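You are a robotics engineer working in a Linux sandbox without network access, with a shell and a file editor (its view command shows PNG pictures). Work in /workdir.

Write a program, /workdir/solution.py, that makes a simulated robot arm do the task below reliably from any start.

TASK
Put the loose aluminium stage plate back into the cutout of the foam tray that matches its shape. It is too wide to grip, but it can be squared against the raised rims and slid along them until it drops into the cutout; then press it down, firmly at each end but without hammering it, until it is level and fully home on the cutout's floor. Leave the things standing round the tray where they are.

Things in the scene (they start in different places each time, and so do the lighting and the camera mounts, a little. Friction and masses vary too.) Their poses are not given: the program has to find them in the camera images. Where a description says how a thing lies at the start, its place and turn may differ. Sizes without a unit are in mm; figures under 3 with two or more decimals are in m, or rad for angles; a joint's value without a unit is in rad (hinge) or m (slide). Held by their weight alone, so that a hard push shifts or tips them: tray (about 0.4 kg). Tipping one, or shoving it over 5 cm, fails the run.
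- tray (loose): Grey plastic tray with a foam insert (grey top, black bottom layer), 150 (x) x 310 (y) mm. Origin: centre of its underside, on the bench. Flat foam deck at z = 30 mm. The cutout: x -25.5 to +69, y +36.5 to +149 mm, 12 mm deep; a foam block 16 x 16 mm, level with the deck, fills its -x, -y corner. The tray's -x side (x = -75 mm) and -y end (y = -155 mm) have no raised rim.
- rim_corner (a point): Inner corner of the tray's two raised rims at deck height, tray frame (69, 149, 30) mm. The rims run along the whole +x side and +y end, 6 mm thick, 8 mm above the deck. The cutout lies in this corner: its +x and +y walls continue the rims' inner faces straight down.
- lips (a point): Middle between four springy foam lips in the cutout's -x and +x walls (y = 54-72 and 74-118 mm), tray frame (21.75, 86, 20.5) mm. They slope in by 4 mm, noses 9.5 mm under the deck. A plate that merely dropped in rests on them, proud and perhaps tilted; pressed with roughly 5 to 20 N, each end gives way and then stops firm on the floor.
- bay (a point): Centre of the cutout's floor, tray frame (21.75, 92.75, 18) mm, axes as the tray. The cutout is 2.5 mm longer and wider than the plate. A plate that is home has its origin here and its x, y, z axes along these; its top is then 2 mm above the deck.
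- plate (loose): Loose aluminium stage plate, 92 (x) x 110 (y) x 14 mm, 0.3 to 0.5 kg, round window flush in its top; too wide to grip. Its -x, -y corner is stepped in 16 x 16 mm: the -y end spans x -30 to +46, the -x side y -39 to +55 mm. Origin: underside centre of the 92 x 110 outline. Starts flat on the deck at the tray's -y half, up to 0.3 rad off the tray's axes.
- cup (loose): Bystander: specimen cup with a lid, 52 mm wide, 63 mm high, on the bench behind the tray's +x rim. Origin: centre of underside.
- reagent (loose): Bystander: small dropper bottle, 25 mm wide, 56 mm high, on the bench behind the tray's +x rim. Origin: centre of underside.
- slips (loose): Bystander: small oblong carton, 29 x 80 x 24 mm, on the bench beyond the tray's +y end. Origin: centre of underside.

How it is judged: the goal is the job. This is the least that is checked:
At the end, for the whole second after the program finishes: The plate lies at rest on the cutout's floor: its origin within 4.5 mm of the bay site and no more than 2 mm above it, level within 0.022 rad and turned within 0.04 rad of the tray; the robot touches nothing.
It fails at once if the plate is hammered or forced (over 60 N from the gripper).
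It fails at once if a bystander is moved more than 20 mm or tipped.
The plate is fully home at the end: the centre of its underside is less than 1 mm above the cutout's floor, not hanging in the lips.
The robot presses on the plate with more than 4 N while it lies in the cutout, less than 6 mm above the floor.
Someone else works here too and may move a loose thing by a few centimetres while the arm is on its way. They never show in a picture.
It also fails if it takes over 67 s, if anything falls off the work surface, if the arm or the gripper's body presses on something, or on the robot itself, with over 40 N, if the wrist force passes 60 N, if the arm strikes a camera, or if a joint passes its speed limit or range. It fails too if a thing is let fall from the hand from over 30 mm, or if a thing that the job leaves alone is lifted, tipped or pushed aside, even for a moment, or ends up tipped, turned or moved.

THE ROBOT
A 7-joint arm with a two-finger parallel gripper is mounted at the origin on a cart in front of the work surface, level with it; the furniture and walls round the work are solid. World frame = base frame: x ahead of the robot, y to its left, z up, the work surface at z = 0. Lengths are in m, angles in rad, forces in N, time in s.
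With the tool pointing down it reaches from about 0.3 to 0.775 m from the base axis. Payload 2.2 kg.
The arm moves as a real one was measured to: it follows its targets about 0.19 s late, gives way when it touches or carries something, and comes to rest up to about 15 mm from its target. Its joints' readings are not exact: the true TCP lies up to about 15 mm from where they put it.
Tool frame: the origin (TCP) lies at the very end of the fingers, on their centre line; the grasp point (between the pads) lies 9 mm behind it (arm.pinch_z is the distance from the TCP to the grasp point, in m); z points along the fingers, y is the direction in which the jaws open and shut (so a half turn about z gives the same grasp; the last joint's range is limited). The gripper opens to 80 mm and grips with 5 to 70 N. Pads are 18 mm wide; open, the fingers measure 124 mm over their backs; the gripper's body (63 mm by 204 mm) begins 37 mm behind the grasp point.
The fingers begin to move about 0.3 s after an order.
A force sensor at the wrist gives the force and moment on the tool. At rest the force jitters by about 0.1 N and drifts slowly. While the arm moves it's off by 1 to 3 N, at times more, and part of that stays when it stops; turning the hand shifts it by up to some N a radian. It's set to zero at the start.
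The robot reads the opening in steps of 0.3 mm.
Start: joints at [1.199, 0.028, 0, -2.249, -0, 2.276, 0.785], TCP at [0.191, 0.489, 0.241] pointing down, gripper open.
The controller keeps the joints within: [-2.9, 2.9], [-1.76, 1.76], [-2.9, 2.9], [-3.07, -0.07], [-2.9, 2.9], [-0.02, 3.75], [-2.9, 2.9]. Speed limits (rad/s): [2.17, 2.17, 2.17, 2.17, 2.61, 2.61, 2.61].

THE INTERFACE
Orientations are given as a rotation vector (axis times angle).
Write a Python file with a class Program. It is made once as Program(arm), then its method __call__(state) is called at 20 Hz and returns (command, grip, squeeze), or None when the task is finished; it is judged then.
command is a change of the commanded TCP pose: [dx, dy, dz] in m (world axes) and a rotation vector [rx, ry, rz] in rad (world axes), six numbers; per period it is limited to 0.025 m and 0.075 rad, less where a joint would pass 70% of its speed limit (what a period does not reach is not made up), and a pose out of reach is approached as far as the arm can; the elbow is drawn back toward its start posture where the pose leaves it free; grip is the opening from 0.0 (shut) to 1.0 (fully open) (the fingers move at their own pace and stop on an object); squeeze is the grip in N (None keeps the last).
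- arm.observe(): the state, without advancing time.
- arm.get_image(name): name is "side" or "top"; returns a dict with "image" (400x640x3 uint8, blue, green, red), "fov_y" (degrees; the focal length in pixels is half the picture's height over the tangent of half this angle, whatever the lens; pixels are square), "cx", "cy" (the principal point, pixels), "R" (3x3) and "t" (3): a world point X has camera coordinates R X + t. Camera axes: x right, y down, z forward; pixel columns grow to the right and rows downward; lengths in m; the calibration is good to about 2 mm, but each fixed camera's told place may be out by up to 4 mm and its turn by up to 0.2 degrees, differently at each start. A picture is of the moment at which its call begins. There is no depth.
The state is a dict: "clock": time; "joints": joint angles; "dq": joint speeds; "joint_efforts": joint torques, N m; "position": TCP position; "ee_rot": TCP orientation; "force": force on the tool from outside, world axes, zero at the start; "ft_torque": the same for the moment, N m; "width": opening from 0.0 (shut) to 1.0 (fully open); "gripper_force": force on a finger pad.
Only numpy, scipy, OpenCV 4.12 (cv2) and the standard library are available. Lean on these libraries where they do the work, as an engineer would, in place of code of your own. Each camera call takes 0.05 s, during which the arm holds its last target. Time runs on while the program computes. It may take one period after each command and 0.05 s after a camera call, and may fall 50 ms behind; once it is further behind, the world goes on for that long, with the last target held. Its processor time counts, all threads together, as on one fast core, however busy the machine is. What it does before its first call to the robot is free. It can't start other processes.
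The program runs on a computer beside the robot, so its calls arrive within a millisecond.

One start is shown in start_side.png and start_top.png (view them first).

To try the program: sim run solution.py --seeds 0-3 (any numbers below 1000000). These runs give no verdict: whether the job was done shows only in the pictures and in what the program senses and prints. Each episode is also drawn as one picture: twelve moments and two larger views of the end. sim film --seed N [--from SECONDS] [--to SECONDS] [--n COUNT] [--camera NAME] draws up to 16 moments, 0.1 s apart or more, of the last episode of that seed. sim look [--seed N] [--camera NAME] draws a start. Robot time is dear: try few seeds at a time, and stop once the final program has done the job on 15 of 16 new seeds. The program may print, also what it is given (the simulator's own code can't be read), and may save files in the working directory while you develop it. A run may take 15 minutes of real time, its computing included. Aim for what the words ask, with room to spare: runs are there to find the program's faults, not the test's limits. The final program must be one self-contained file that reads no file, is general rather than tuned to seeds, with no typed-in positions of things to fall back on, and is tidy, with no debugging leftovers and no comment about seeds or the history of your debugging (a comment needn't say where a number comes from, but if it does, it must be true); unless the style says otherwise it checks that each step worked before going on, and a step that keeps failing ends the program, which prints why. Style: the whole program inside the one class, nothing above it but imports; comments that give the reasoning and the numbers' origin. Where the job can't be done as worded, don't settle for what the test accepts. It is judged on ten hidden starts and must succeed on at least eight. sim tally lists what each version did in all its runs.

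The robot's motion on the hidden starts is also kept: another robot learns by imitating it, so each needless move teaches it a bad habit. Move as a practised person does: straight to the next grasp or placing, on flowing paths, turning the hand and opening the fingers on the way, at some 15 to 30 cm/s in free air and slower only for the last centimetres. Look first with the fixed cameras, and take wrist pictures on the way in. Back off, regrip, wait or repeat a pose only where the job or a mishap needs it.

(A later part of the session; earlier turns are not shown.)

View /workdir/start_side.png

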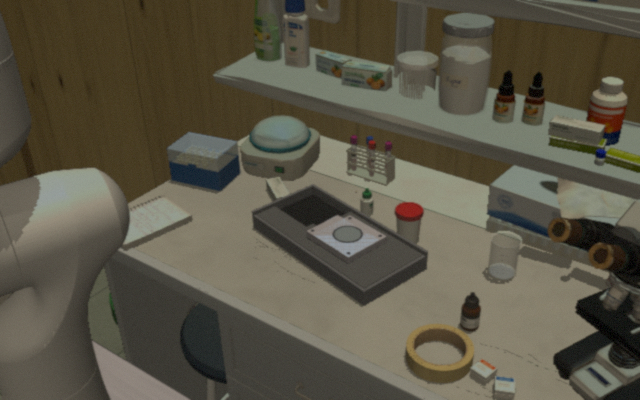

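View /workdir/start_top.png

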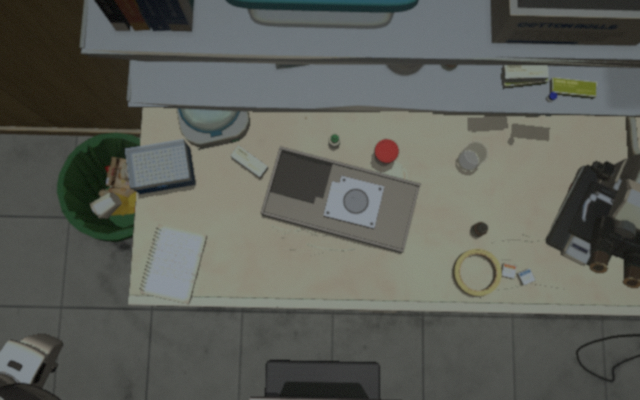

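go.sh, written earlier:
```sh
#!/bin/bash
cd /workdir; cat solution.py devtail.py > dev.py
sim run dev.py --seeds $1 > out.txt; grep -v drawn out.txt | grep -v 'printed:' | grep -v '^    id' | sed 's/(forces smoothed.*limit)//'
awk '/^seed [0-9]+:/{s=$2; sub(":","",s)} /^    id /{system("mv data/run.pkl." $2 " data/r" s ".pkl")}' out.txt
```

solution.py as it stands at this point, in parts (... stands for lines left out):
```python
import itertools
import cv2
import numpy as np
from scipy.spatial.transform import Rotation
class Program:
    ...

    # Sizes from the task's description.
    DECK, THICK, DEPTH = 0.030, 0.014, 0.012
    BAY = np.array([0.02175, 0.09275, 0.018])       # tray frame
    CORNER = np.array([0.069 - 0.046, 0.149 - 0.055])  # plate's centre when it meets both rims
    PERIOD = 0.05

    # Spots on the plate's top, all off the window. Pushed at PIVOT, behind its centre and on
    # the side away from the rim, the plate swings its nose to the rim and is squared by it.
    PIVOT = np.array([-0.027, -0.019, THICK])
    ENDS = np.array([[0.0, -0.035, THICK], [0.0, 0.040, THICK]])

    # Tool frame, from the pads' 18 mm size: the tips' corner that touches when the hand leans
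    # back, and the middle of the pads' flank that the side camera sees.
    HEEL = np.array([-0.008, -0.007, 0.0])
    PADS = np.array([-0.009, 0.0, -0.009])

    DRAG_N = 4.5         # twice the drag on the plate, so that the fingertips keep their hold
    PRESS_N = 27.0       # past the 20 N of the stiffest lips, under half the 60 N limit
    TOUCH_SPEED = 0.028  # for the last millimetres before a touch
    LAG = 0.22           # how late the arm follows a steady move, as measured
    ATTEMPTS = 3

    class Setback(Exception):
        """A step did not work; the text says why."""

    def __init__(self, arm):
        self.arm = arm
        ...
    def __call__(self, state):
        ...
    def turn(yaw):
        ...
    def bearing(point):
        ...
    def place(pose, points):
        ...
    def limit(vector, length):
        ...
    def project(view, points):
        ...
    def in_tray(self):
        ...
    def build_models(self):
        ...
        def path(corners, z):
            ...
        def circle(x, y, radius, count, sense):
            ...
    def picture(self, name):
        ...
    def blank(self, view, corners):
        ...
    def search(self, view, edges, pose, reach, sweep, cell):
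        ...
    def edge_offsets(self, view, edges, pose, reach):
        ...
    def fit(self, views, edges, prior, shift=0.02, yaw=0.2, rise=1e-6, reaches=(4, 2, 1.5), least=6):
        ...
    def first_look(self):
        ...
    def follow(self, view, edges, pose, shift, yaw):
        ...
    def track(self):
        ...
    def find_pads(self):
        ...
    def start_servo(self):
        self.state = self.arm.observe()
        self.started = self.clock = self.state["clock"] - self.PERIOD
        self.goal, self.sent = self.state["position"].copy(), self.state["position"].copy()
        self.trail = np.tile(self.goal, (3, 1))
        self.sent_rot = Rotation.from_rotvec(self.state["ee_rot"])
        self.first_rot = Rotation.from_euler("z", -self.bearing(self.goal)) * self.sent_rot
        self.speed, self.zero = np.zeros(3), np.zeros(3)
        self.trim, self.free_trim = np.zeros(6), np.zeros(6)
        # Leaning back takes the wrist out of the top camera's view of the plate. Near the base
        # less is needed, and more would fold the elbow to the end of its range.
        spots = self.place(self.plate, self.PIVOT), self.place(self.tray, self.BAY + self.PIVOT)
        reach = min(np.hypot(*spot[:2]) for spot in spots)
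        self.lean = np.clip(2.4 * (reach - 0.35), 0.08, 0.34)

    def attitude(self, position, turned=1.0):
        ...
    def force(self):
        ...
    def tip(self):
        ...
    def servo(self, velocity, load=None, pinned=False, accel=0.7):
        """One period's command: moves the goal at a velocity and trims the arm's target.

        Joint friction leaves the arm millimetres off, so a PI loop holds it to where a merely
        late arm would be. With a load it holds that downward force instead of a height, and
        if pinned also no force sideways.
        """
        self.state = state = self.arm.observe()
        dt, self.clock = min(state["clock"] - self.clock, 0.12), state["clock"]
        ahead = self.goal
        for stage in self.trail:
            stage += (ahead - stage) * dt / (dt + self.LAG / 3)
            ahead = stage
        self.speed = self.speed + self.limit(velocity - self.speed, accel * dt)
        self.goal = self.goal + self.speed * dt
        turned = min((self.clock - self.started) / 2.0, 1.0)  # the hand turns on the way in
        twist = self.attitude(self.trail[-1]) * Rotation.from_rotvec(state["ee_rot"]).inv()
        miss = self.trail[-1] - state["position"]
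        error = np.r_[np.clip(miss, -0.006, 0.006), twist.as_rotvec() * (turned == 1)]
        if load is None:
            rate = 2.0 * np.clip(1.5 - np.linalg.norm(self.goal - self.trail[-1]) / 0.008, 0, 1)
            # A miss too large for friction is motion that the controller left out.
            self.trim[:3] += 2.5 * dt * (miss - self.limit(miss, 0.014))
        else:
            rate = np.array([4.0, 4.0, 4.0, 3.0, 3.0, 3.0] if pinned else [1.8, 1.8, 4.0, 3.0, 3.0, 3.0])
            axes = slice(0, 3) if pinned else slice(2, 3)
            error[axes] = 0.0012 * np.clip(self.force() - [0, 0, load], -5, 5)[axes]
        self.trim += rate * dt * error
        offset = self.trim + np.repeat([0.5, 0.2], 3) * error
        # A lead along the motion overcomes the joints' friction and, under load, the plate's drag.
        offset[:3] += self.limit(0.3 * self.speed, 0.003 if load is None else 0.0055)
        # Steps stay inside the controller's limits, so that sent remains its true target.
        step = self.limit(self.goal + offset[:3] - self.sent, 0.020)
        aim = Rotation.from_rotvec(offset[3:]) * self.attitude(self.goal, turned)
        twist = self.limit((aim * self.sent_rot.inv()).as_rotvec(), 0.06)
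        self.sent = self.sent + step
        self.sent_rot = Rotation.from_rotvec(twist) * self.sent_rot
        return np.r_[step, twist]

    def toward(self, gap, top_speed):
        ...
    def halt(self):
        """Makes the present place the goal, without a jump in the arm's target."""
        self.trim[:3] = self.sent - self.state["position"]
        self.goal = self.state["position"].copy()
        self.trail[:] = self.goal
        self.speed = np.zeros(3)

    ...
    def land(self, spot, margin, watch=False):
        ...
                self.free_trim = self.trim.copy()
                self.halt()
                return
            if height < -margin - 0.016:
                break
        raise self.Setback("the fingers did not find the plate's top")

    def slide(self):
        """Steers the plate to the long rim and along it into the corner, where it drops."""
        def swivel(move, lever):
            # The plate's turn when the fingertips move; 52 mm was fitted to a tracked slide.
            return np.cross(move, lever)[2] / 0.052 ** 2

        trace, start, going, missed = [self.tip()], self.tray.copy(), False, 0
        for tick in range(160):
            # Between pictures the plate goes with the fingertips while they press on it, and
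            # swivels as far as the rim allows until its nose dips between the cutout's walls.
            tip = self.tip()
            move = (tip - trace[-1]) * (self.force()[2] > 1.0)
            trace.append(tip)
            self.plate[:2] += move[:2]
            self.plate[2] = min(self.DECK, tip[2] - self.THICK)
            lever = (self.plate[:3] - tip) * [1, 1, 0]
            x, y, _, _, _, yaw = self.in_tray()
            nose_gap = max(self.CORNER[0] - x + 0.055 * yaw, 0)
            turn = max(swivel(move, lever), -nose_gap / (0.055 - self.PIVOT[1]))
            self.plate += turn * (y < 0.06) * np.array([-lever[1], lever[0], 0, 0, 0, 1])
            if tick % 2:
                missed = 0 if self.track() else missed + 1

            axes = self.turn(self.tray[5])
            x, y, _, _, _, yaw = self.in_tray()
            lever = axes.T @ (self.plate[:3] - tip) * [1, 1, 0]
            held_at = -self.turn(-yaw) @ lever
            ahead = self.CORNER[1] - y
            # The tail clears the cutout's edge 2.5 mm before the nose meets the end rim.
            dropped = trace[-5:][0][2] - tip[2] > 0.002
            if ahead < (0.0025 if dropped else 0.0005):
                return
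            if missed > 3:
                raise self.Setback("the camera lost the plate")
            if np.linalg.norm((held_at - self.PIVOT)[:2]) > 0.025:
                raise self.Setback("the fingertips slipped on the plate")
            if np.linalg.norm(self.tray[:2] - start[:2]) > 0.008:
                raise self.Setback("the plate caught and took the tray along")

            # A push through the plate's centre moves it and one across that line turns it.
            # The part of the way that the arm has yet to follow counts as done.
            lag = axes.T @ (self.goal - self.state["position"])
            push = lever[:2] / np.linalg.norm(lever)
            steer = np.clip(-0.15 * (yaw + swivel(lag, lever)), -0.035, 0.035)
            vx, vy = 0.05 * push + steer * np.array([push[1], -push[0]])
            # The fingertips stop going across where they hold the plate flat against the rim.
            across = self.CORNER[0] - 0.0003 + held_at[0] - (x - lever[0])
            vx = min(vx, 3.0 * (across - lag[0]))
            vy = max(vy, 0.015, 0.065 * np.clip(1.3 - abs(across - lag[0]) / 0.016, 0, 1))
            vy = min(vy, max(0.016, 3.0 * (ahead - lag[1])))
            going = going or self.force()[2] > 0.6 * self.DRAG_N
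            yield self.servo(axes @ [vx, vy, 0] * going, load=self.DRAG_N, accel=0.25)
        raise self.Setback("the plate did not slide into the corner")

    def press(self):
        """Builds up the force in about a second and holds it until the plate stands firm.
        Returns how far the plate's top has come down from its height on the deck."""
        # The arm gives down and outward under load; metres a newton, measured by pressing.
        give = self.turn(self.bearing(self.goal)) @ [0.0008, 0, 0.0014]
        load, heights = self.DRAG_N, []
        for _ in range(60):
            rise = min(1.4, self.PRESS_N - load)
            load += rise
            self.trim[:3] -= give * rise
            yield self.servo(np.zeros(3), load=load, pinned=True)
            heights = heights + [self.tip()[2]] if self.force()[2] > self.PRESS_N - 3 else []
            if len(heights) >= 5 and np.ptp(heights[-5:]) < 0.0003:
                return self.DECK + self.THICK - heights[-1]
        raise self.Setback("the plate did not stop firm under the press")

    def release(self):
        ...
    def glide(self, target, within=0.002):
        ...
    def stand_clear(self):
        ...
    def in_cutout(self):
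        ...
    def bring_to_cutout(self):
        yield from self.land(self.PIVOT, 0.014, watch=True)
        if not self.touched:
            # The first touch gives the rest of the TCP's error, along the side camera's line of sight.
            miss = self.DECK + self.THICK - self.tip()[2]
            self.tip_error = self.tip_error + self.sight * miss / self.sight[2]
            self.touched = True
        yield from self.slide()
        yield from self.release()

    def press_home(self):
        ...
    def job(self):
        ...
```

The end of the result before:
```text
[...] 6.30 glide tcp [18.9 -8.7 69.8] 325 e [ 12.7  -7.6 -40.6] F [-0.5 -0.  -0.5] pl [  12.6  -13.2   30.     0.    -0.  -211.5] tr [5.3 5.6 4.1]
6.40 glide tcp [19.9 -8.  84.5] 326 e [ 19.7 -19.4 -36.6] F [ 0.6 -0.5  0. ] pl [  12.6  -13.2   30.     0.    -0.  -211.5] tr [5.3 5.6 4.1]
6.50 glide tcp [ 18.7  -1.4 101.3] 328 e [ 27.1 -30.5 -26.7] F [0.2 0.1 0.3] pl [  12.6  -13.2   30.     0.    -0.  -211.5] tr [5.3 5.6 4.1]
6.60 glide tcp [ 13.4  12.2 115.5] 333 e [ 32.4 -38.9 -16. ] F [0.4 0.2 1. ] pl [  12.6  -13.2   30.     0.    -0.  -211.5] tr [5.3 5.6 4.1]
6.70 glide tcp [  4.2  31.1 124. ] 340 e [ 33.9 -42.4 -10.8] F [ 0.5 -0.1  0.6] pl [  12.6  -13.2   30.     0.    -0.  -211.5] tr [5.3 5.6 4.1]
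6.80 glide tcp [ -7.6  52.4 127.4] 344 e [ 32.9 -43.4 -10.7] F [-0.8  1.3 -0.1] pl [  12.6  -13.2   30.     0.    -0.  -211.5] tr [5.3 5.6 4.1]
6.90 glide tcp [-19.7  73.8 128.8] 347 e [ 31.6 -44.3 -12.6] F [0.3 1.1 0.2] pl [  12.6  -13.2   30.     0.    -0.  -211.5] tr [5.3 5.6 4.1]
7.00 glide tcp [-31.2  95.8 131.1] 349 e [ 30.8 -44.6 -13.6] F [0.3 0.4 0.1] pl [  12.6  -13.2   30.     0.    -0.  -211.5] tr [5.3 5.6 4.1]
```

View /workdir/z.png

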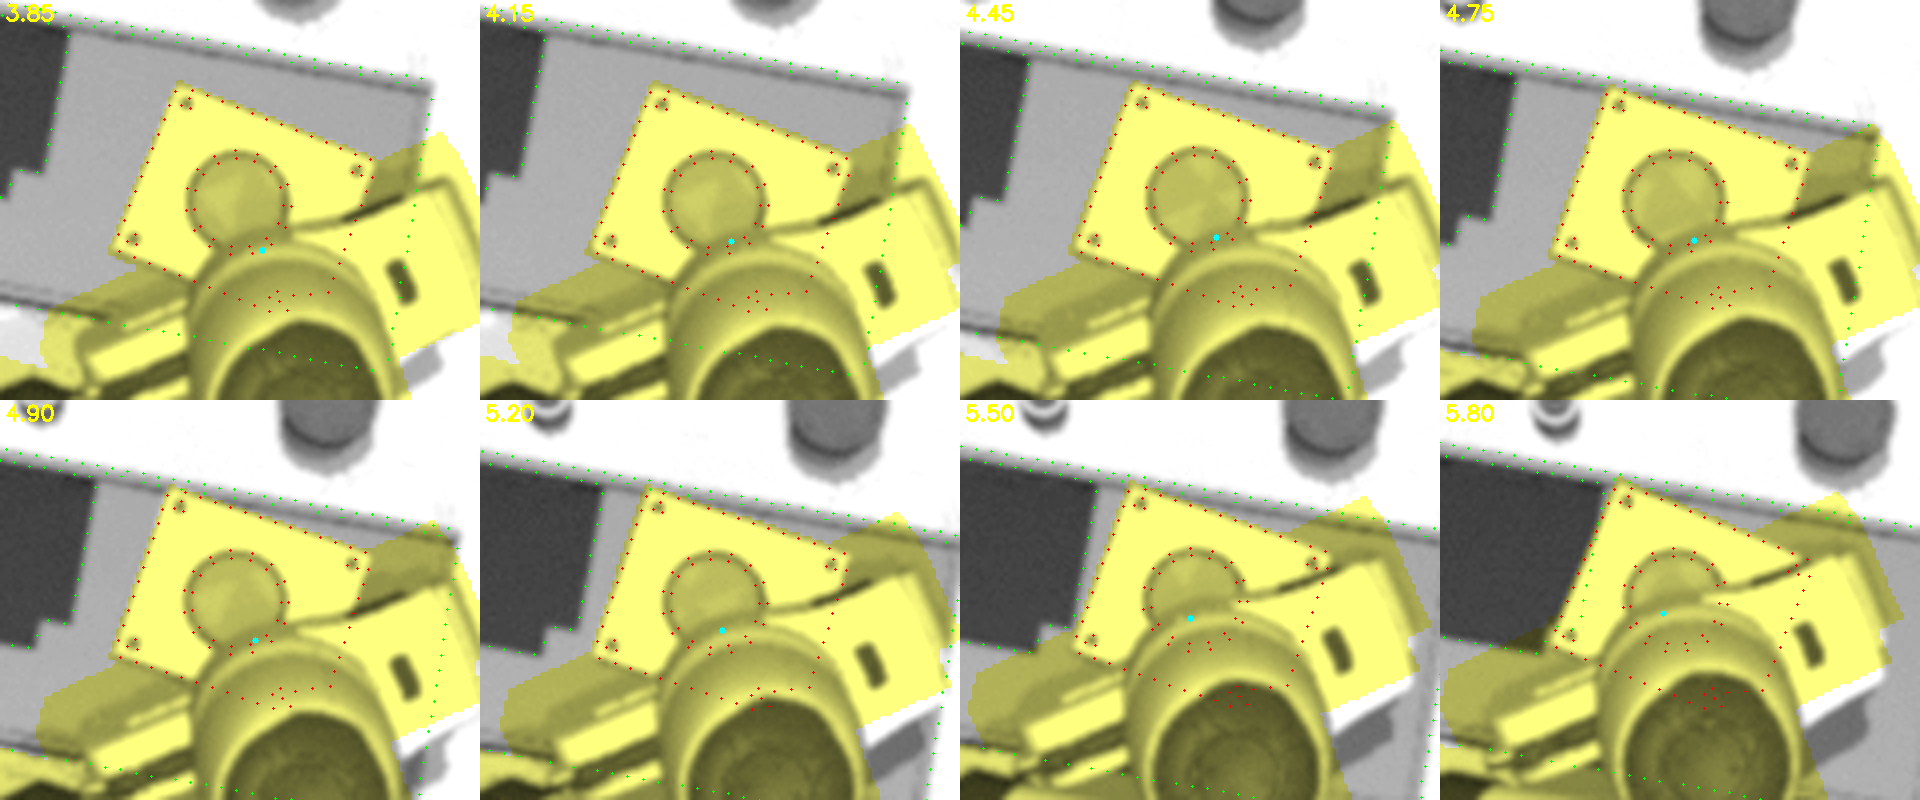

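```bash
cd /workdir; cat > fitp.py <<'E'
import pickle,numpy as np,sys
from solution import Program
from scipy.spatial.transform import Rotation
from scipy.optimize import least_squares
np.set_printoptions(precision=1,suppress=True,linewidth=200)
p=Program(None);D={}
for s in map(int,sys.argv[1:]):
    log,pics=pickle.load(open(f'data/r{s}.pkl','rb')); rows=[];F=[]
    for v in pics:
        if v['name']!='top' or v['n']>=len(log): continue
        l=log[v['n']]
        if l['phase']!='slide':
            if rows: break
            continue
        p.tray,p.plate,p.state,p.tip_error=l['tray'],l['plate'],v['st'],l['tip_error']; r=p.in_tray()
        if r[0]+.055*abs(r[5])>.0215: break
        t=p.turn(-p.tray[5])@(p.tip()-p.tray[:3]); rows.append([*t[:2],*r[[0,1,5]]]); f=v['st']['force']-l['zero']; F.append(np.hypot(*f[:2])/(f[2]+4))
    if len(rows)>3: D[s]=np.array(rows); print(s,len(rows),'mu %.2f'%np.median(F[1:]),'held',(p.turn(-rows[0][4])@np.r_[np.subtract(rows[0][:2],rows[0][2:4]),0])[:2]*1e3,(p.turn(-rows[-1][4])@np.r_[np.subtract(rows[-1][:2],rows[-1][2:4]),0])[:2]*1e3,'yaw %.2f %.2f'%(rows[0][4],rows[-1][4]))
def res(x,S):
    o=[]
    for s in S:
        d=D[s]; m=np.diff(d[:,:2],axis=0); L=d[:,2:4]-d[:,:2]-x[:2]*1e-3; L=(L[1:]+L[:-1])/2
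        o+=list(np.diff(d[:,4])-(m[:,0]*L[:,1]-m[:,1]*L[:,0])/(x[2]*1e-3)**2)
    return np.array(o)
r=least_squares(res,[0,0,52],args=(list(D),));print('all',r.x,r.fun.std())
for s in D: print(s,least_squares(lambda x:np.r_[res(np.r_[x,r.x[2]],[s]),(x-r.x[:2])*5e-4],r.x[:2]).x)
E
python3 fitp.py 0 1 2 4 5 6 9 12 13 14 15
```

```text
0 6 mu 0.16 held [-23.4 -12.6] [-23.4 -11. ] yaw 0.15 0.01
1 7 mu 0.17 held [-20.  -11.7] [-20.  -10.8] yaw -0.03 -0.07
2 6 mu 0.23 held [-24.1 -11.1] [-24.2 -11.2] yaw -0.13 -0.12
4 4 mu 0.34 held [-26.4 -11.5] [-26.2 -11.8] yaw -0.19 -0.16
5 5 mu 0.25 held [-28.6 -13.9] [-27.2 -13.3] yaw -0.26 -0.25
6 4 mu 0.23 held [-23.3 -12.7] [-23.3 -12.9] yaw -0.09 -0.05
9 10 mu 0.18 held [-19.9 -15.1] [-18.5 -11.8] yaw 0.26 -0.05
12 5 mu 0.30 held [-23.1  -6.6] [-23.1  -6.7] yaw -0.22 -0.21
13 4 mu 0.24 held [-26.4 -11.6] [-26.5 -11.6] yaw -0.29 -0.28
14 8 mu 0.21 held [-17.3 -13.1] [-16.4 -10.1] yaw 0.14 -0.06
15 6 mu 0.20 held [-24.3 -11.4] [-24.6 -10.7] yaw -0.09 -0.07
all [-16.6  -5.2  64.8] 0.00457064488034923
0 [-17.6  -3.7]
1 [-21.3  -5.3]
2 [-18.4  -6.8]
4 [-16.3  -6.7]
5 [-19.   -4.2]
6 [-18.3  -6.8]
9 [-15.1  -6.7]
12 [-15.2  -6.1]
13 [-17.4  -1.8]
14 [-18.7  -3.3]
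15 [-9.5 -8. ]
```

```bash
cd /workdir; python3 -c "
import pickle,numpy as np,cv2,itertools
from solution import Program
from scipy.spatial.transform import Rotation
p=Program(None);T=[]
for s in (0,1,2,4,6,9,12,14):
  log,pics=pickle.load(open(f'data/r{s}.pkl','rb'))
  l=[l for l in log if l['phase']=='slide'][0]
  for v in [[v for v in pics if v['name']=='side' and v['st']['clock']<l['st']['clock']][-1]]:
    R=Rotation.from_rotvec(v['st']['ee_rot']); t=v['st']['position']+l['tip_error']
    o=p.project(v,t).astype(int)-[20,22];z=12
    im=cv2.cvtColor(cv2.convertScaleAbs(cv2.resize(v['grey'][o[1]:o[1]+40,o[0]:o[0]+40],None,fx=z,fy=z,interpolation=cv2.INTER_CUBIC),alpha=2.2),cv2.COLOR_GRAY2BGR)
    C=list(itertools.product((-.009,.009),(-.008,.008),(-.018,0)))
    U=((p.project(v,t+R.apply(C))-o+.5)*z).astype(int)
    for i in range(8):
      for b in(1,2,4):
        if i&b==0: cv2.line(im,tuple(U[i]),tuple(U[i|b]),(0,0,255) if (i|b)<4 else (0,160,0))
    T.append(im)
cv2.imwrite('z.png',np.vstack([np.hstack(T[:4]),np.hstack(T[4:])]))
"
```

View /workdir/z.png

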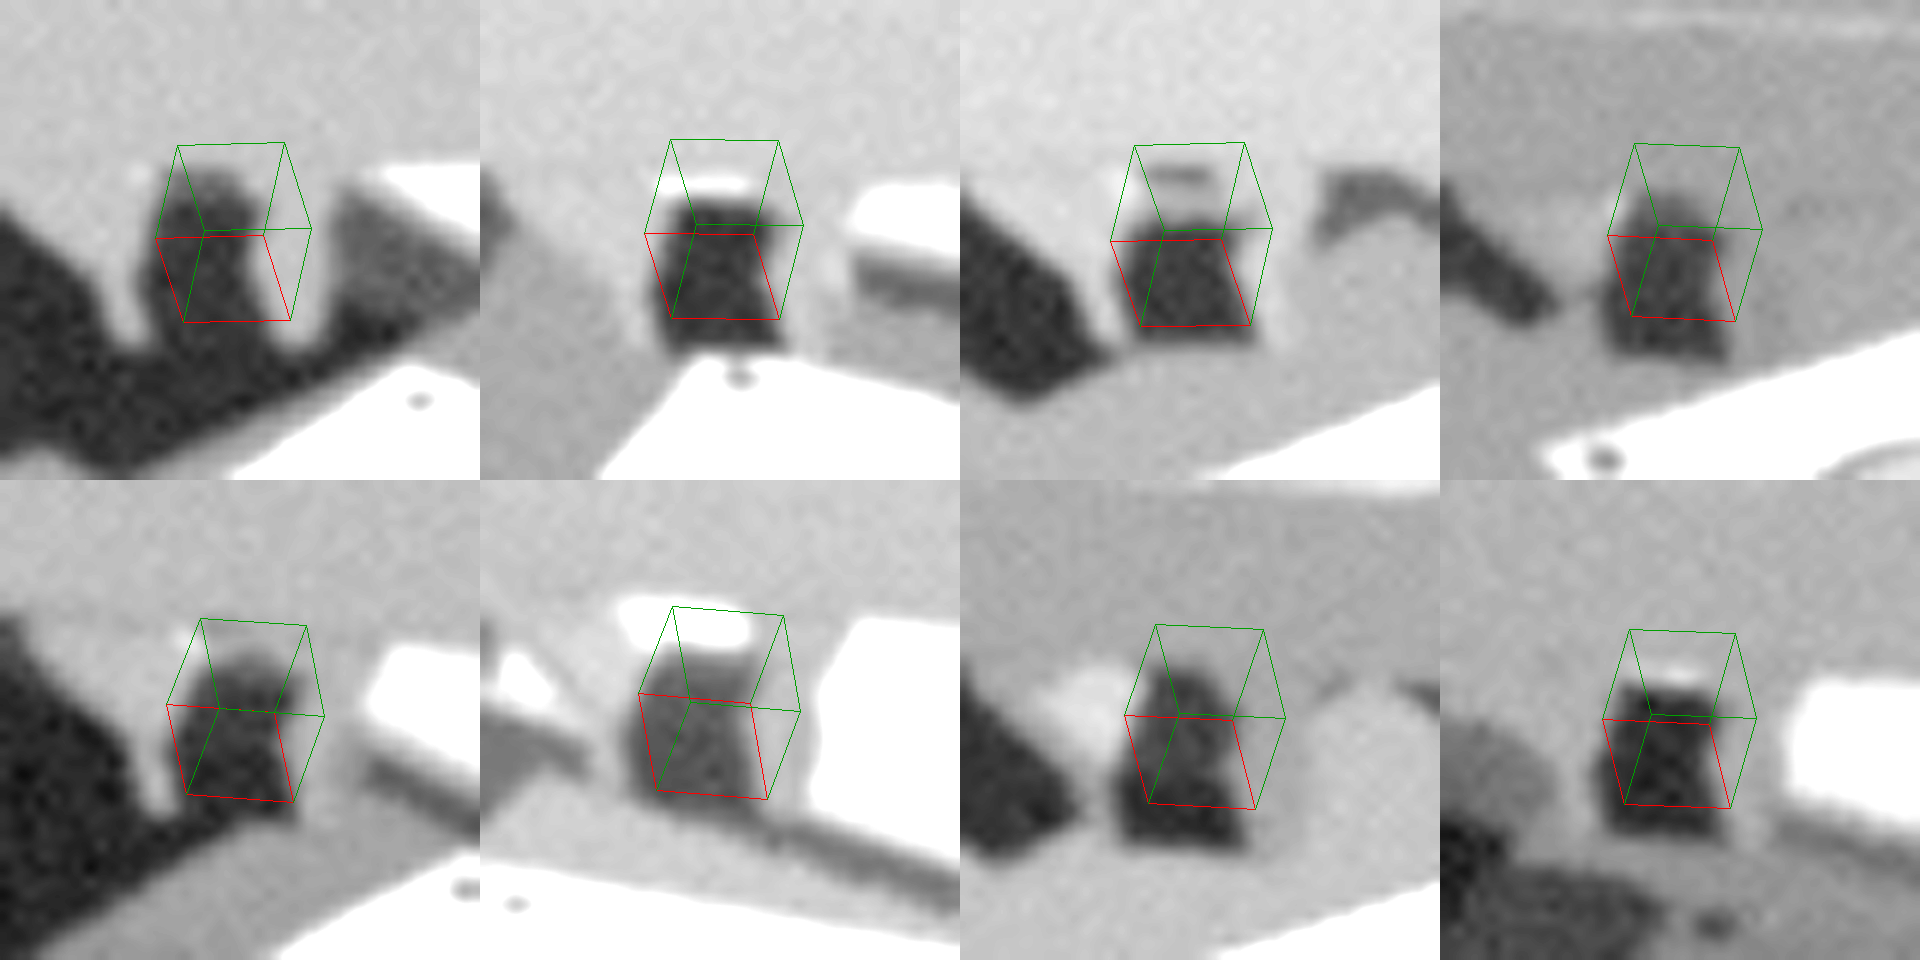

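```bash
cd /workdir; cat > ed.py <<'E'
s=open('solution.py').read()
def rep(a,b):
    global s
    assert s.count(a)==1,a
    s=s.replace(a,b)
i=s.index("    # Spots on the plate's top"); j=s.index("    PRESS_N")
s=s[:i]+'''    # Spots on the plate's top, all off the window. Pushed at PIVOT, behind its centre and on
    # the side away from the rim, the plate keeps its nose lightly against the rim.
    PIVOT = np.array([-0.022, -0.030, THICK])
    ENDS = np.array([[0.0, -0.036, THICK], [0.0, 0.039, THICK]])
    # A move m of the fingertips, l from the plate's centre, turns it by (m x l) / SWIVEL^2;
    # the length was fitted to tracked slides.
    SWIVEL = 0.06

    # Tool frame: the tips' corner that touches when the hand leans back, and the middle of
    # the black spot that the shut pads make in the side camera's pictures.
    HEEL = np.array([-0.008, -0.007, 0.0])
    PADS = np.array([-0.003, 0.0, -0.010])

    DRAG_N = 5.5         # about twice the drag on the plate, so that the fingertips keep their hold
'''+s[j:]
rep("        self.speed, self.zero = np.zeros(3), np.zeros(3)\n","        self.speed, self.lead, self.zero = np.zeros((3, 3))\n")
rep("""        # A lead along the motion overcomes the joints' friction and, under load, the plate's drag.
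        offset[:3] += self.limit(0.3 * self.speed, 0.003 if load is None else 0.0055)
""","""        # A lead along the motion overcomes the joints' friction and, under load, the plate's drag.
        if load is None:
            self.lead = np.clip(self.lead + 1.5 * self.speed * dt, -0.003, 0.003)
        else:
            self.lead = self.limit(0.3 * self.speed, 0.006)
        offset[:3] += self.lead
""")
rep("        self.speed = np.zeros(3)\n","        self.speed, self.lead = np.zeros((2, 3))\n")
rep("        spots = self.place(self.plate, self.PIVOT), ","        spots = self.place(self.plate, self.PIVOT), ")
i=s.index("    def slide(self):"); j=s.index("    def press(self):")
s=s[:i]+'''    def lever(self):
        """From the fingertips to the plate's centre, in the tray's axes."""
        return self.turn(-self.tray[5]) @ (self.plate[:3] - self.tip()) * [1, 1, 0]

    def swivel(self, move, lever):
        """The plate's turn for a move of the fingertips (tray's axes), as far as the rim allows."""
        x, y, _, _, _, yaw = self.in_tray()
        if y > 0.06:
            return 0.0  # its nose has dipped between the cutout's walls
        nose_gap = self.CORNER[0] - x + 0.055 * yaw - move[0]
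        return max(np.cross(move, lever)[2] / self.SWIVEL ** 2, -nose_gap / (0.055 + lever[1]))

    def steer(self):
        """The fingertips' velocity: a diagonal that brings the plate to the rim square, as a
        skewed corner would jam there, then straight along the rim."""
        axes, lever = self.turn(self.tray[5]), self.lever()
        x, y, _, _, _, yaw = self.in_tray()
        square = self.turn(-yaw) @ lever
        across = self.CORNER[0] - 0.0004 - x + lever[0] - square[0]
        # The part of the way that the arm has yet to follow counts as done.
        lag = axes.T @ (self.goal - self.state["position"])
        dx, skew, y = across - lag[0], yaw + self.swivel(lag, lever), y + lag[1]
        # The travel along the tray that, together with dx, swivels the skew away. It must end
        # before the plate tips, some 20 mm further on; the rim turns a trailing corner easily.
        mean = (lever + square) / 2
        dy = min((dx * mean[1] + skew * self.SWIVEL ** 2) / max(mean[0], 0.005), max(0.025 - y, 0.02))
        vx, vy = self.limit(3.0 * np.array([dx, dy]), 0.055)
        vy += (0.07 - vy) * np.clip((0.008 - (across + dx) / 2) / 0.006, 0, 1)
        return axes @ [vx, min(vy, max(0.018, 3.0 * (self.CORNER[1] - y))), 0]

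    def slide(self):
        """Slides the plate to the long rim and along it into the corner, where it drops."""
        trace, start, going, missed = [self.tip()], self.tray.copy(), False, 0
        first_lever = self.lever()
        for tick in range(160):
            # Between pictures the plate goes with the fingertips while they press on it.
            tip = self.tip()
            move = (tip - trace[-1]) * [1, 1, 0] * (self.force()[2] > 1.0)
            trace.append(tip)
            turn = self.swivel(self.turn(-self.tray[5]) @ move, self.lever())
            self.plate[:3] += move
            self.plate[:3] += turn * np.cross([0, 0, 1], self.plate[:3] - tip)
            self.plate[2], self.plate[5] = min(self.DECK, tip[2] - self.THICK), self.plate[5] + turn
            if tick % 2:
                missed = 0 if self.track() else missed + 1
            # The tail clears the cutout's edge 2.5 mm before the nose meets the end rim.
            dropped = trace[-5:][0][2] - tip[2] > 0.002
            if self.CORNER[1] - self.in_tray()[1] < (0.0025 if dropped else 0.0005):
                return
            if missed > 3:
                raise self.Setback("the camera lost the plate")
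            if np.linalg.norm(self.lever() - first_lever) > 0.025:
                raise self.Setback("the fingertips slipped on the plate")
            if np.linalg.norm(self.tray[:2] - start[:2]) > 0.006:
                raise self.Setback("the plate caught and took the tray along")
            going = going or self.force()[2] > 0.6 * self.DRAG_N
            yield self.servo(self.steer() * going, load=self.DRAG_N, accel=0.25)
        raise self.Setback("the plate did not slide into the corner")

'''+s[j:]
rep("        yield from self.land(self.PIVOT, 0.014, watch=True)\n","""        # A plate with its nose toward the rim is turned back best from further behind, one with
        # its nose away from it from further to the side.
        skew = np.clip(self.in_tray()[5], -0.3, 0.3)
        yield from self.land(self.PIVOT + skew * np.array([-0.015, 0.022, 0]), 0.014, watch=True)
""")
open('solution.py','w').write(s)
E
python3 ed.py; ./go.sh 4-5; ./go.sh 12-13; python3 fitp.py 4 5 12 13; python3 show.py 4 2 3.2 8.5 | cut -c1-150;python3 show.py 13 2 3.2 8.5 | cut -c1-150
```

```text
seed 4: ran (17.65 s, 0.05 s of it while the program computed)
  peaks : {'wrist_N': 26.49, 'joint_speed': 0.34}
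    The plate is home.
    VERDICT [ 0.2  1.  -0.1  1.2  5.7  1. ] 0.96 t 14.1 sidetray [-0.2 -0.2  1.9]
    tray0 [ 560.7    2.  -215.5] plate shift [-0.5 -0.2 -1.9] moved [0.1 0.  0. ] end [21.9 93.7  1. ] tiperr [-6.   6.3 -3.6] 1.33 maxtrim [3.6 4.6 1.3] depth [13.3 13.2] final [ -0.3   0.3   0.2  12.8 -15.3  -1.4 879.1] q4 -2.52
seed 5: ran (17.5 s)
  peaks : {'wrist_N': 28.32, 'joint_speed': 0.41}
    The plate is home.
    VERDICT [-0.1  1.2  1.1  3.8 -1.1  0. ] 0.99 t 14.1 sidetray [-0.2 -0.2  2.4]
    tray0 [ 488.   -11.1 -110.3] plate shift [-0.7 -0.3 -3. ] moved [ 0.  -0.  -0.7] end [21.7 94.   0. ] tiperr [-5.3  4.2 -2.8] 1.62 maxtrim [2.2 2.8 1.2] depth [12.9 12.8] final [ -0.5   0.7   1.9   4.5  -5.   -0.3 942.5] q4 -2.65
2 run
seed 12: ran (17.85 s, 0.05 s of it while the program computed)
  peaks : {'wrist_N': 27.98, 'joint_speed': 0.41}
    The plate is home.
    VERDICT [ 0.3  0.5 -0.2  0.7  1.1  0. ] 0.98 t 14.4 sidetray [-0.3 -0.1  1.8]
    tray0 [ 510.5  -20.1 -164.6] plate shift [-0.5 -0.2 -1.7] moved [ 0.  -0.1  0.2] end [22.  93.2  0. ] tiperr [-5.   4.5 -3.3] 0.87 maxtrim [3.1 2.5 1.3] depth [13.3 13.2] final [  0.1  -0.1   0.3   1.2  -4.2  -0.8 978. ] q4 -2.63
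seed 13: ran (17.42 s, 0.07 s of it while the program computed)
  peaks : {'wrist_N': 27.87, 'joint_speed': 0.4}
    The plate is home.
    VERDICT [ 0.2  0.7 -0.1  2.8  1.3  0.2] 0.98 t 14.0 sidetray [-0.2 -0.1  1.4]
    tray0 [ 522.2  -66.3 -121.6] plate shift [-0.2 -0.2 -0.7] moved [ 0.   0.  -0.1] end [22.  93.5  0.2] tiperr [ 0.9  6.7 -3.2] 1.87 maxtrim [2.8 3.  1. ] depth [13.1 13.2] final [ -0.1   0.1   0.5   6.2  -4.4  -1.8 793.1] q4 -2.58
2 run
4 5 mu 0.28 held [-22.5 -35.2] [-22.8 -35.6] yaw -0.18 -0.09
5 7 mu 0.21 held [-21.5 -37. ] [-22.2 -37.5] yaw -0.27 -0.15
12 6 mu 0.27 held [-21.6 -35.9] [-22.4 -36.3] yaw -0.23 -0.13
13 7 mu 0.19 held [-18.8 -33.8] [-19.2 -34.8] yaw -0.29 -0.14
all [-524.5 -444.8  260.1] 0.0019799726508111016
4 [-523.5 -447.2]
5 [-524.9 -443.7]
12 [-525.6 -442.2]
13 [-524.  -446.1]
3.25 land tcp [-22.2 -91.1  76.8] 281 e [-6.7 10.8 15.8] F [ 0.1 -0.  -0.5] pl [  -8.2  -68.1   30.     0.     0.  -194.8] tr [ 0.1 -0.   0.7]
3.40 land tcp [ -22.7 -103.5   66.2] 275 e [-7.1 -0.5  4.3] F [ 0.2  0.  -0.3] pl [  -8.   -68.1   30.     0.     0.  -198.2] tr [0.  0.  0.7]
3.55 land tcp [ -21.5 -103.3   61.7] 273 e [-5.9  0.  -0.3] F [-0.2  0.7 -0.5] pl [  -7.9  -68.1   30.     0.     0.  -196.3] tr [ 0.  -0.   0.7]
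3.70 land tcp [ -19.  -101.6   63.1] 276 e [-3.4  1.8  5.3] F [-0.2  0.8  0.2] pl [  -8.   -68.    30.     0.     0.  -197.6] tr [ 0.  -0.   0.6]
3.85 land tcp [ -18.3 -101.4   62.9] 278 e [-2.7  2.   9.3] F [-0.3  0.9  0.4] pl [  -8.   -68.1   30.     0.     0.  -197.7] tr [ 0.  -0.   0.6]
4.00 land tcp [ -19.  -102.5   58.9] 277 e [-3.4  0.9  9.5] F [-0.2  0.4 -0.1] pl [  -8.   -68.1   30.     0.     0.  -197.5] tr [ 0.  -0.   0.8]
4.15 land tcp [ -19.6 -104.    53.1] 275 e [-4.  -0.6  7.9] F [-0.5  0.1 -0.1] pl [  -8.   -68.1   30.     0.     0.  -196.9] tr [ 0.  -0.   0.8]
4.30 slide tcp [ -18.3 -104.3   51.1] 279 e [-0.5 -0.3  0. ] F [-2.1  0.   3.6] pl [  -8.   -68.1   30.     0.     0.  -196.8] tr [ 0.  -0.   0.7]
4.45 slide tcp [ -17.3 -104.2   51. ] 280 e [-5.1 -3.2 -0.2] F [-3.2 -0.8  6.4] pl [  -6.2  -67.6   29.8    0.     0.  -179.2] tr [0.  0.  0.5]
4.60 slide tcp [ -12.3 -103.3   51.2] 286 e [-7.4 -6.1  0.1] F [-2.4 -0.4  3.8] pl [  -2.2  -65.7   30.     0.     0.  -144.2] tr [0.  0.  0.7]
4.75 slide tcp [  -5.  -101.3   51.2] 294 e [-7.5 -7.7  0.1] F [-2.2 -1.   6.5] pl [   4.   -62.4   29.9    0.     0.  -104.9] tr [ 0.1 -0.   0.7]
4.90 slide tcp [  1.7 -97.7  51.3] 301 e [-6.7 -6.1  0.2] F [-1.7 -1.   4.8] pl [ 10.1 -58.2  30.    0.    0.  -81.8] tr [ 0.  -0.   0.4]
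5.05 slide tcp [  7.  -93.4  51.3] 300 e [-4.9 -2.1  0.2] F [-2.  -0.6  4.9] pl [ 15.3 -53.7  30.    0.    0.  -78.2] tr [ 0.  -0.   0.5]
5.20 slide tcp [ 11.  -91.6  51.2] 296 e [-3.  -3.1  0.1] F [-2.6 -0.5  5.7] pl [ 19.  -51.4  30.    0.    0.  -62. ] tr [ 0.  -0.   0.4]
5.35 slide tcp [ 12.4 -91.   51.2] 291 e [-2.7 -9.8  0. ] F [-1.8 -2.5  5.2] pl [ 20.1 -50.5  30.    0.    0.  -53.5] tr [ 0.  -0.   0.6]
5.50 slide tcp [ 12.8 -86.6  51.2] 291 e [ -3.  -14.4   0. ] F [-1.3 -2.6  5.3] pl [ 20.3 -46.   30.    0.    0.  -48.8] tr [ 0.  -0.   0.6]
5.65 slide tcp [ 13.4 -77.1  51.1] 293 e [ -2.8 -14.7   0. ] F [-1.3 -1.9  5.1] pl [ 20.6 -36.4  30.    0.    0.  -42.6] tr [0.  0.  0.5]
5.80 slide tcp [ 14.4 -67.2  51.1] 295 e [ -2.1 -15.3  -0. ] F [-1.3 -1.9  5.5] pl [ 21.2 -26.2  30.    0.    0.  -33. ] tr [-0.  -0.   0.2]
5.95 slide tcp [ 15.4 -59.2  51.1] 297 e [ -1.4 -17.8  -0.1] F [-1.6 -2.4  5. ] pl [ 21.7 -17.6  30.    0.    0.  -24. ] tr [-0.   0.   0.1]
6.10 slide tcp [ 16.  -50.6  51. ] 299 e [ -0.9 -19.7  -0.1] F [-1.5 -2.   5.3] pl [ 22.2  -8.9  29.9   0.    0.  -15.5] tr [-0.  -0.   0.1]
6.25 slide tcp [ 16.4 -40.   51. ] 303 e [ -0.5 -19.6  -0.2] F [-1.5 -2.3  5.6] pl [ 22.4   1.7  29.9   0.    0.  -11.1] tr [0.  0.  0.2]
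6.40 slide tcp [ 16.3 -28.8  50.9] 305 e [ -0.6 -18.9  -0.2] F [-1.  -2.3  5.4] pl [ 22.4  12.9  29.9   0.    0.  -11.6] tr [-0.   0.   0.4]
6.55 slide tcp [ 16.3 -18.4  50.9] 307 e [ -0.6 -19.   -0.2] F [-1.  -2.   5.5] pl [ 22.4  23.2  29.9   0.    0.  -12.3] tr [-0.  -0.   0.3]
6.70 slide tcp [16.5 -8.9 50.9] 310 e [ -0.5 -20.   -0.3] F [-1.  -2.3  5.1] pl [ 22.5  32.6  29.9   0.    0.  -10.5] tr [-0.   0.   0.4]
6.85 slide tcp [16.7  0.9 50.8] 312 e [ -0.2 -20.7  -0.3] F [-1.3 -2.   5.2] pl [22.7 42.5 29.9  0.   0.  -5.9] tr [-0.  -0.   0.6]
7.00 slide tcp [16.8 11.4 50.8] 315 e [ -0.  -20.6  -0.3] F [-1.  -2.4  5.6] pl [22.8 53.  29.9  0.   0.  -5. ] tr [-0.  -0.   0.5]
7.15 slide tcp [16.8 22.2 51.2] 317 e [ -0.  -18.4   0. ] F [-1.1 -2.4  6.1] pl [22.8 63.6 30.   0.   0.  -5.1] tr [-0.   0.   0.5]
7.30 slide tcp [16.8 33.  51.7] 320 e [ -0.1 -12.6   0.6] F [ 0.  -1.1  4.7] pl [22.1 74.1 30.   0.   0.   8.1] tr [-0.   0.   0.6]
7.45 slide tcp [16.9 40.9 51.1] 322 e [-0.2 -8.   0. ] F [-1.8 -1.6  5.9] pl [21.1 81.4 30.   0.   0.  28.5] tr [-0.   0.   0.5]
7.60 slide tcp [17.  43.7 51. ] 321 e [-0.4 -7.9 -0.1] F [-1.7 -1.5  5.5] pl [20.9 83.8 30.   0.   0.  28.4] tr [-0.  -0.   0.5]
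7.75 slide tcp [17.  44.9 51. ] 319 e [-0.5 -9.3 -0.1] F [-1.8 -1.9  5.1] pl [21.  84.9 30.   0.   0.  28.9] tr [-0.   0.   0.4]
7.90 slide tcp [17.  48.4 50.7] 320 e [-0.6 -8.5 -0.4] F [-1.2 -1.2  4.9] pl [20.9 88.3 29.9  0.   0.  28.1] tr [-0.1  0.   0.3]
8.05 slide tcp [16.5 53.5 49.2] 319 e [-1.2 -6.2 -2. ] F [0.1 0.5 0.4] pl [20.6 89.5 28.3  0.   0.  30.5] tr [-0.1 -0.   0.7]
8.20 relea tcp [15.4 58.3 43. ] 313 e [ 0.   0.  -1.7] F [-0.  -1.   3.1] pl [19.3 94.  22.3  0.   0.  10. ] tr [-0.  -0.   0.5]
8.30 land tcp [16.7 58.5 41.4] 313 e [-0.3  0.7 -8.3] F [-0.   0.4  0.1] pl [21.8 92.8 24.   0.   0.   0. ] tr [-0.  -0.   0.5]
8.40 land tcp [17.6 59.3 42.3] 315 e [ -7.4   4.  -10.3] F [-0.7  0.7 -0.5] pl [21.8 92.8 24.   0.   0.   0. ] tr [-0.  -0.   0.5]
8.50 land tcp [20.3 60.2 46.4] 322 e [-11.9   7.3  -5.3] F [-1.5  0.8 -0.4] pl [21.8 92.8 24.   0.   0.   0. ] tr [-0.  -0.   0.5]
3.33 land tcp [-30.2 -53.8  78.3] 251 e [ 1.8 22.2 19.5] F [-0.2 -0.3 -0.2] pl [ -18.7  -42.8   30.     0.     0.  -298.2] tr [ 0.  -0.   0.4]
3.48 land tcp [-35.3 -73.6  67.6] 242 e [-2.6  4.   9.7] F [-0.5  0.3  0. ] pl [ -18.9  -42.8   30.     0.     0.  -299.6] tr [ 0.1 -0.   0.8]
3.62 land tcp [-37.9 -77.3  59.3] 237 e [-5.   0.7 -0.4] F [ 0.2 -0.  -0.4] pl [ -18.8  -42.8   30.     0.     0.  -298.6] tr [ 0.1 -0.   0.8]
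3.77 land tcp [-36.7 -75.8  58.6] 238 e [-3.8  2.4  3.1] F [0.2 1.  0.1] pl [ -18.8  -42.8   30.     0.     0.  -297.9] tr [0.1 0.  0.5]
3.92 land tcp [-35.  -75.6  59.4] 240 e [-2.1  2.6  8.1] F [0.2 0.8 0.3] pl [ -18.9  -42.8   30.     0.     0.  -299.5] tr [ 0.1 -0.   0.9]
4.08 land tcp [-35.3 -76.5  57.2] 241 e [-2.4  1.7 10. ] F [ 0.2  0.5 -0.1] pl [ -18.8  -42.8   30.     0.     0.  -298.9] tr [0.1 0.  0.7]
4.22 land tcp [-36.7 -78.2  51.8] 239 e [-3.7 -0.   8.9] F [ 0.1  1.2 -0.1] pl [ -18.9  -42.8   30.     0.     0.  -299. ] tr [ 0.1 -0.   0.5]
4.38 slide tcp [-35.3 -78.7  50.8] 243 e [-2.8 -1.8  0.3] F [-2.2  0.1  5.6] pl [ -17.9  -42.9   30.     0.     0.  -288.2] tr [ 0.1 -0.   0.7]
4.53 slide tcp [-32.1 -78.7  50.9] 247 e [-7.2 -4.6  0.4] F [-2.2 -0.1  4.6] pl [ -16.4  -42.5   30.     0.     0.  -274.2] tr [ 0.1 -0.   0.4]
4.67 slide tcp [-25.2 -78.1  51. ] 254 e [-8.  -6.8  0.6] F [-1.9 -0.6  4.1] pl [ -11.3  -41.1   30.     0.     0.  -234.9] tr [ 0.  -0.   0.3]
4.83 slide tcp [-17.8 -74.8  51. ] 262 e [-8.5 -6.1  0.6] F [-1.6 -1.2  5.9] pl [  -4.7  -37.7   30.     0.     0.  -200. ] tr [0.1 0.  0.6]
4.97 slide tcp [-11.3 -70.7  51. ] 265 e [-10.   -3.8   0.6] F [-2.  -0.9  5.6] pl [   1.9  -33.    30.     0.     0.  -183. ] tr [0.1 0.  0.3]
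5.12 slide tcp [ -5.4 -68.   51. ] 259 e [-10.1  -1.4   0.5] F [-1.6 -0.4  4.9] pl [   7.3  -29.1   30.     0.     0.  -171.1] tr [0.1 0.  0.9]
5.28 slide tcp [  1.  -67.3  50.9] 255 e [-7.2 -0.2  0.5] F [-1.9  0.7  5.5] pl [  12.7  -26.6   30.     0.     0.  -136.3] tr [ 0.1 -0.   0.7]
5.42 slide tcp [  6.2 -67.8  50.9] 254 e [-4.1 -2.4  0.5] F [-2.   0.3  5.7] pl [ 17.1 -25.4  30.    0.    0.  -85.2] tr [ 0.1 -0.   0.5]
5.58 slide tcp [  8.2 -67.5  51. ] 254 e [-3.3 -8.3  0.5] F [-0.7 -1.8  5.6] pl [ 19.3 -25.2  30.    0.    0.  -56.6] tr [0.1 0.  0.5]
5.72 slide tcp [  8.8 -63.3  51. ] 254 e [ -3.3 -12.7   0.5] F [-0.5 -2.2  5.1] pl [ 19.9 -22.5  30.    0.    0.  -52.7] tr [ 0.  -0.   0.6]
5.88 slide tcp [  9.7 -54.9  50.9] 257 e [ -2.8 -14.2   0.5] F [-0.8 -1.7  5.8] pl [ 20.4 -14.7  30.    0.    0.  -43.3] tr [0.1 0.1 0.6]
6.03 slide tcp [ 10.5 -46.9  50.9] 259 e [ -2.2 -16.6   0.5] F [-0.6 -1.8  5.4] pl [ 20.9  -6.   30.    0.    0.  -33.6] tr [0.1 0.  0.3]
6.17 slide tcp [ 11.2 -39.2  50.9] 262 e [ -1.8 -19.4   0.4] F [-0.6 -1.6  5.5] pl [ 21.2   1.7  30.    0.    0.  -27.7] tr [ 0.  -0.   0.4]
6.33 slide tcp [ 11.8 -30.1  50.8] 265 e [ -1.3 -20.9   0.4] F [-0.7 -2.1  5.5] pl [ 21.7  10.3  30.    0.    0.  -23.1] tr [ 0.1 -0.   0.3]
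6.47 slide tcp [ 12.4 -19.2  50.8] 268 e [ -0.8 -20.5   0.3] F [-0.4 -2.1  4.7] pl [ 22.   20.7  30.    0.    0.  -14.2] tr [0.  0.  0.5]
6.62 slide tcp [12.7 -8.  50.7] 272 e [ -0.5 -19.7   0.2] F [-0.4 -2.   5.5] pl [22.3 32.1 30.   0.   0.  -8.9] tr [-0.   0.   0.3]
6.78 slide tcp [12.9  1.9 50.6] 275 e [ -0.3 -20.4   0.2] F [-0.3 -2.3  5. ] pl [22.5 42.5 30.   0.   0.  -6.3] tr [-0.   0.   0.5]
6.92 slide tcp [13.1 11.3 50.6] 279 e [ -0.1 -21.4   0.1] F [-1.1 -2.   5.5] pl [22.6 51.8 30.   0.   0.  -4.8] tr [0.  0.  0.3]
7.08 slide tcp [13.3 21.8 50.9] 282 e [  0.2 -18.2   0.4] F [-0.6 -2.3  7. ] pl [22.7 61.8 30.   0.   0.  -1.5] tr [-0.   0.   0.5]
7.22 slide tcp [13.4 32.8 51.1] 285 e [  0.1 -11.5   0.6] F [-0.3 -0.9  4.5] pl [21.8 72.8 30.   0.   0.  19.6] tr [-0.   0.   0.1]
7.38 slide tcp [12.9 40.3 50.4] 285 e [-0.6 -6.7 -0. ] F [-0.4 -1.3  6. ] pl [21.  81.4 30.   0.   0.  19.1] tr [-0.  0. -0.]
7.53 slide tcp [13.3 42.4 50.3] 287 e [-0.4 -7.4 -0.2] F [-0.4 -1.4  5.7] pl [21.1 84.8 29.9  0.   0.  21.9] tr [-0.   0.   0.1]
7.67 slide tcp [13.4 43.7 50.2] 287 e [-0.3 -8.8 -0.2] F [-0.1 -1.6  4.9] pl [21.3 85.7 29.9  0.   0.  25. ] tr [-0.1 -0.   0.6]
7.83 slide tcp [13.6 47.7 49.8] 288 e [-0.2 -7.5 -0.6] F [-0.2 -1.2  5.1] pl [21.2 88.6 29.6  0.   0.  28. ] tr [-0.   0.   0.4]
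7.97 slide tcp [11.8 53.6 46.7] 283 e [-2.5 -4.3 -3.7] F [0.1 0.2 0.4] pl [19.7 92.1 28.1  0.   0.   5.9] tr [-0.  -0.   0.5]
8.07 relea tcp [11.3 56.4 43.7] 280 e [ 0.3  0.9 -5.3] F [-0.1 -2.4  3.5] pl [18.  96.2 24.5  0.   0.   5.9] tr [-0.  -0.   0.5]
8.18 land tcp [12.6 56.4 43.4] 280 e [ -0.1   1.4 -10.2] F [-0.3 -0.2  1.1] pl [21.7 92.8 24.   0.   0.   0. ] tr [-0.  -0.   0.5]
8.28 land tcp [13.8 57.  45.7] 284 e [-6.1  4.7 -9.2] F [-0.3  0.9 -0.3] pl [21.7 92.8 24.   0.   0.   0. ] tr [-0.  -0.   0.5]
8.38 land tcp [16.8 56.7 50.4] 292 e [-9.   6.7 -1.4] F [-0.2  0.8 -0. ] pl [21.7 92.8 24.   0.   0.   0. ] tr [-0.  -0.   0.5]
8.47 land tcp [22.  54.5 55. ] 300 e [-6.7  5.6  6.2] F [0.3 0.1 0.1] pl [21.7 92.8 24.   0.   0.   0. ] tr [-0.  -0.   0.5]
```

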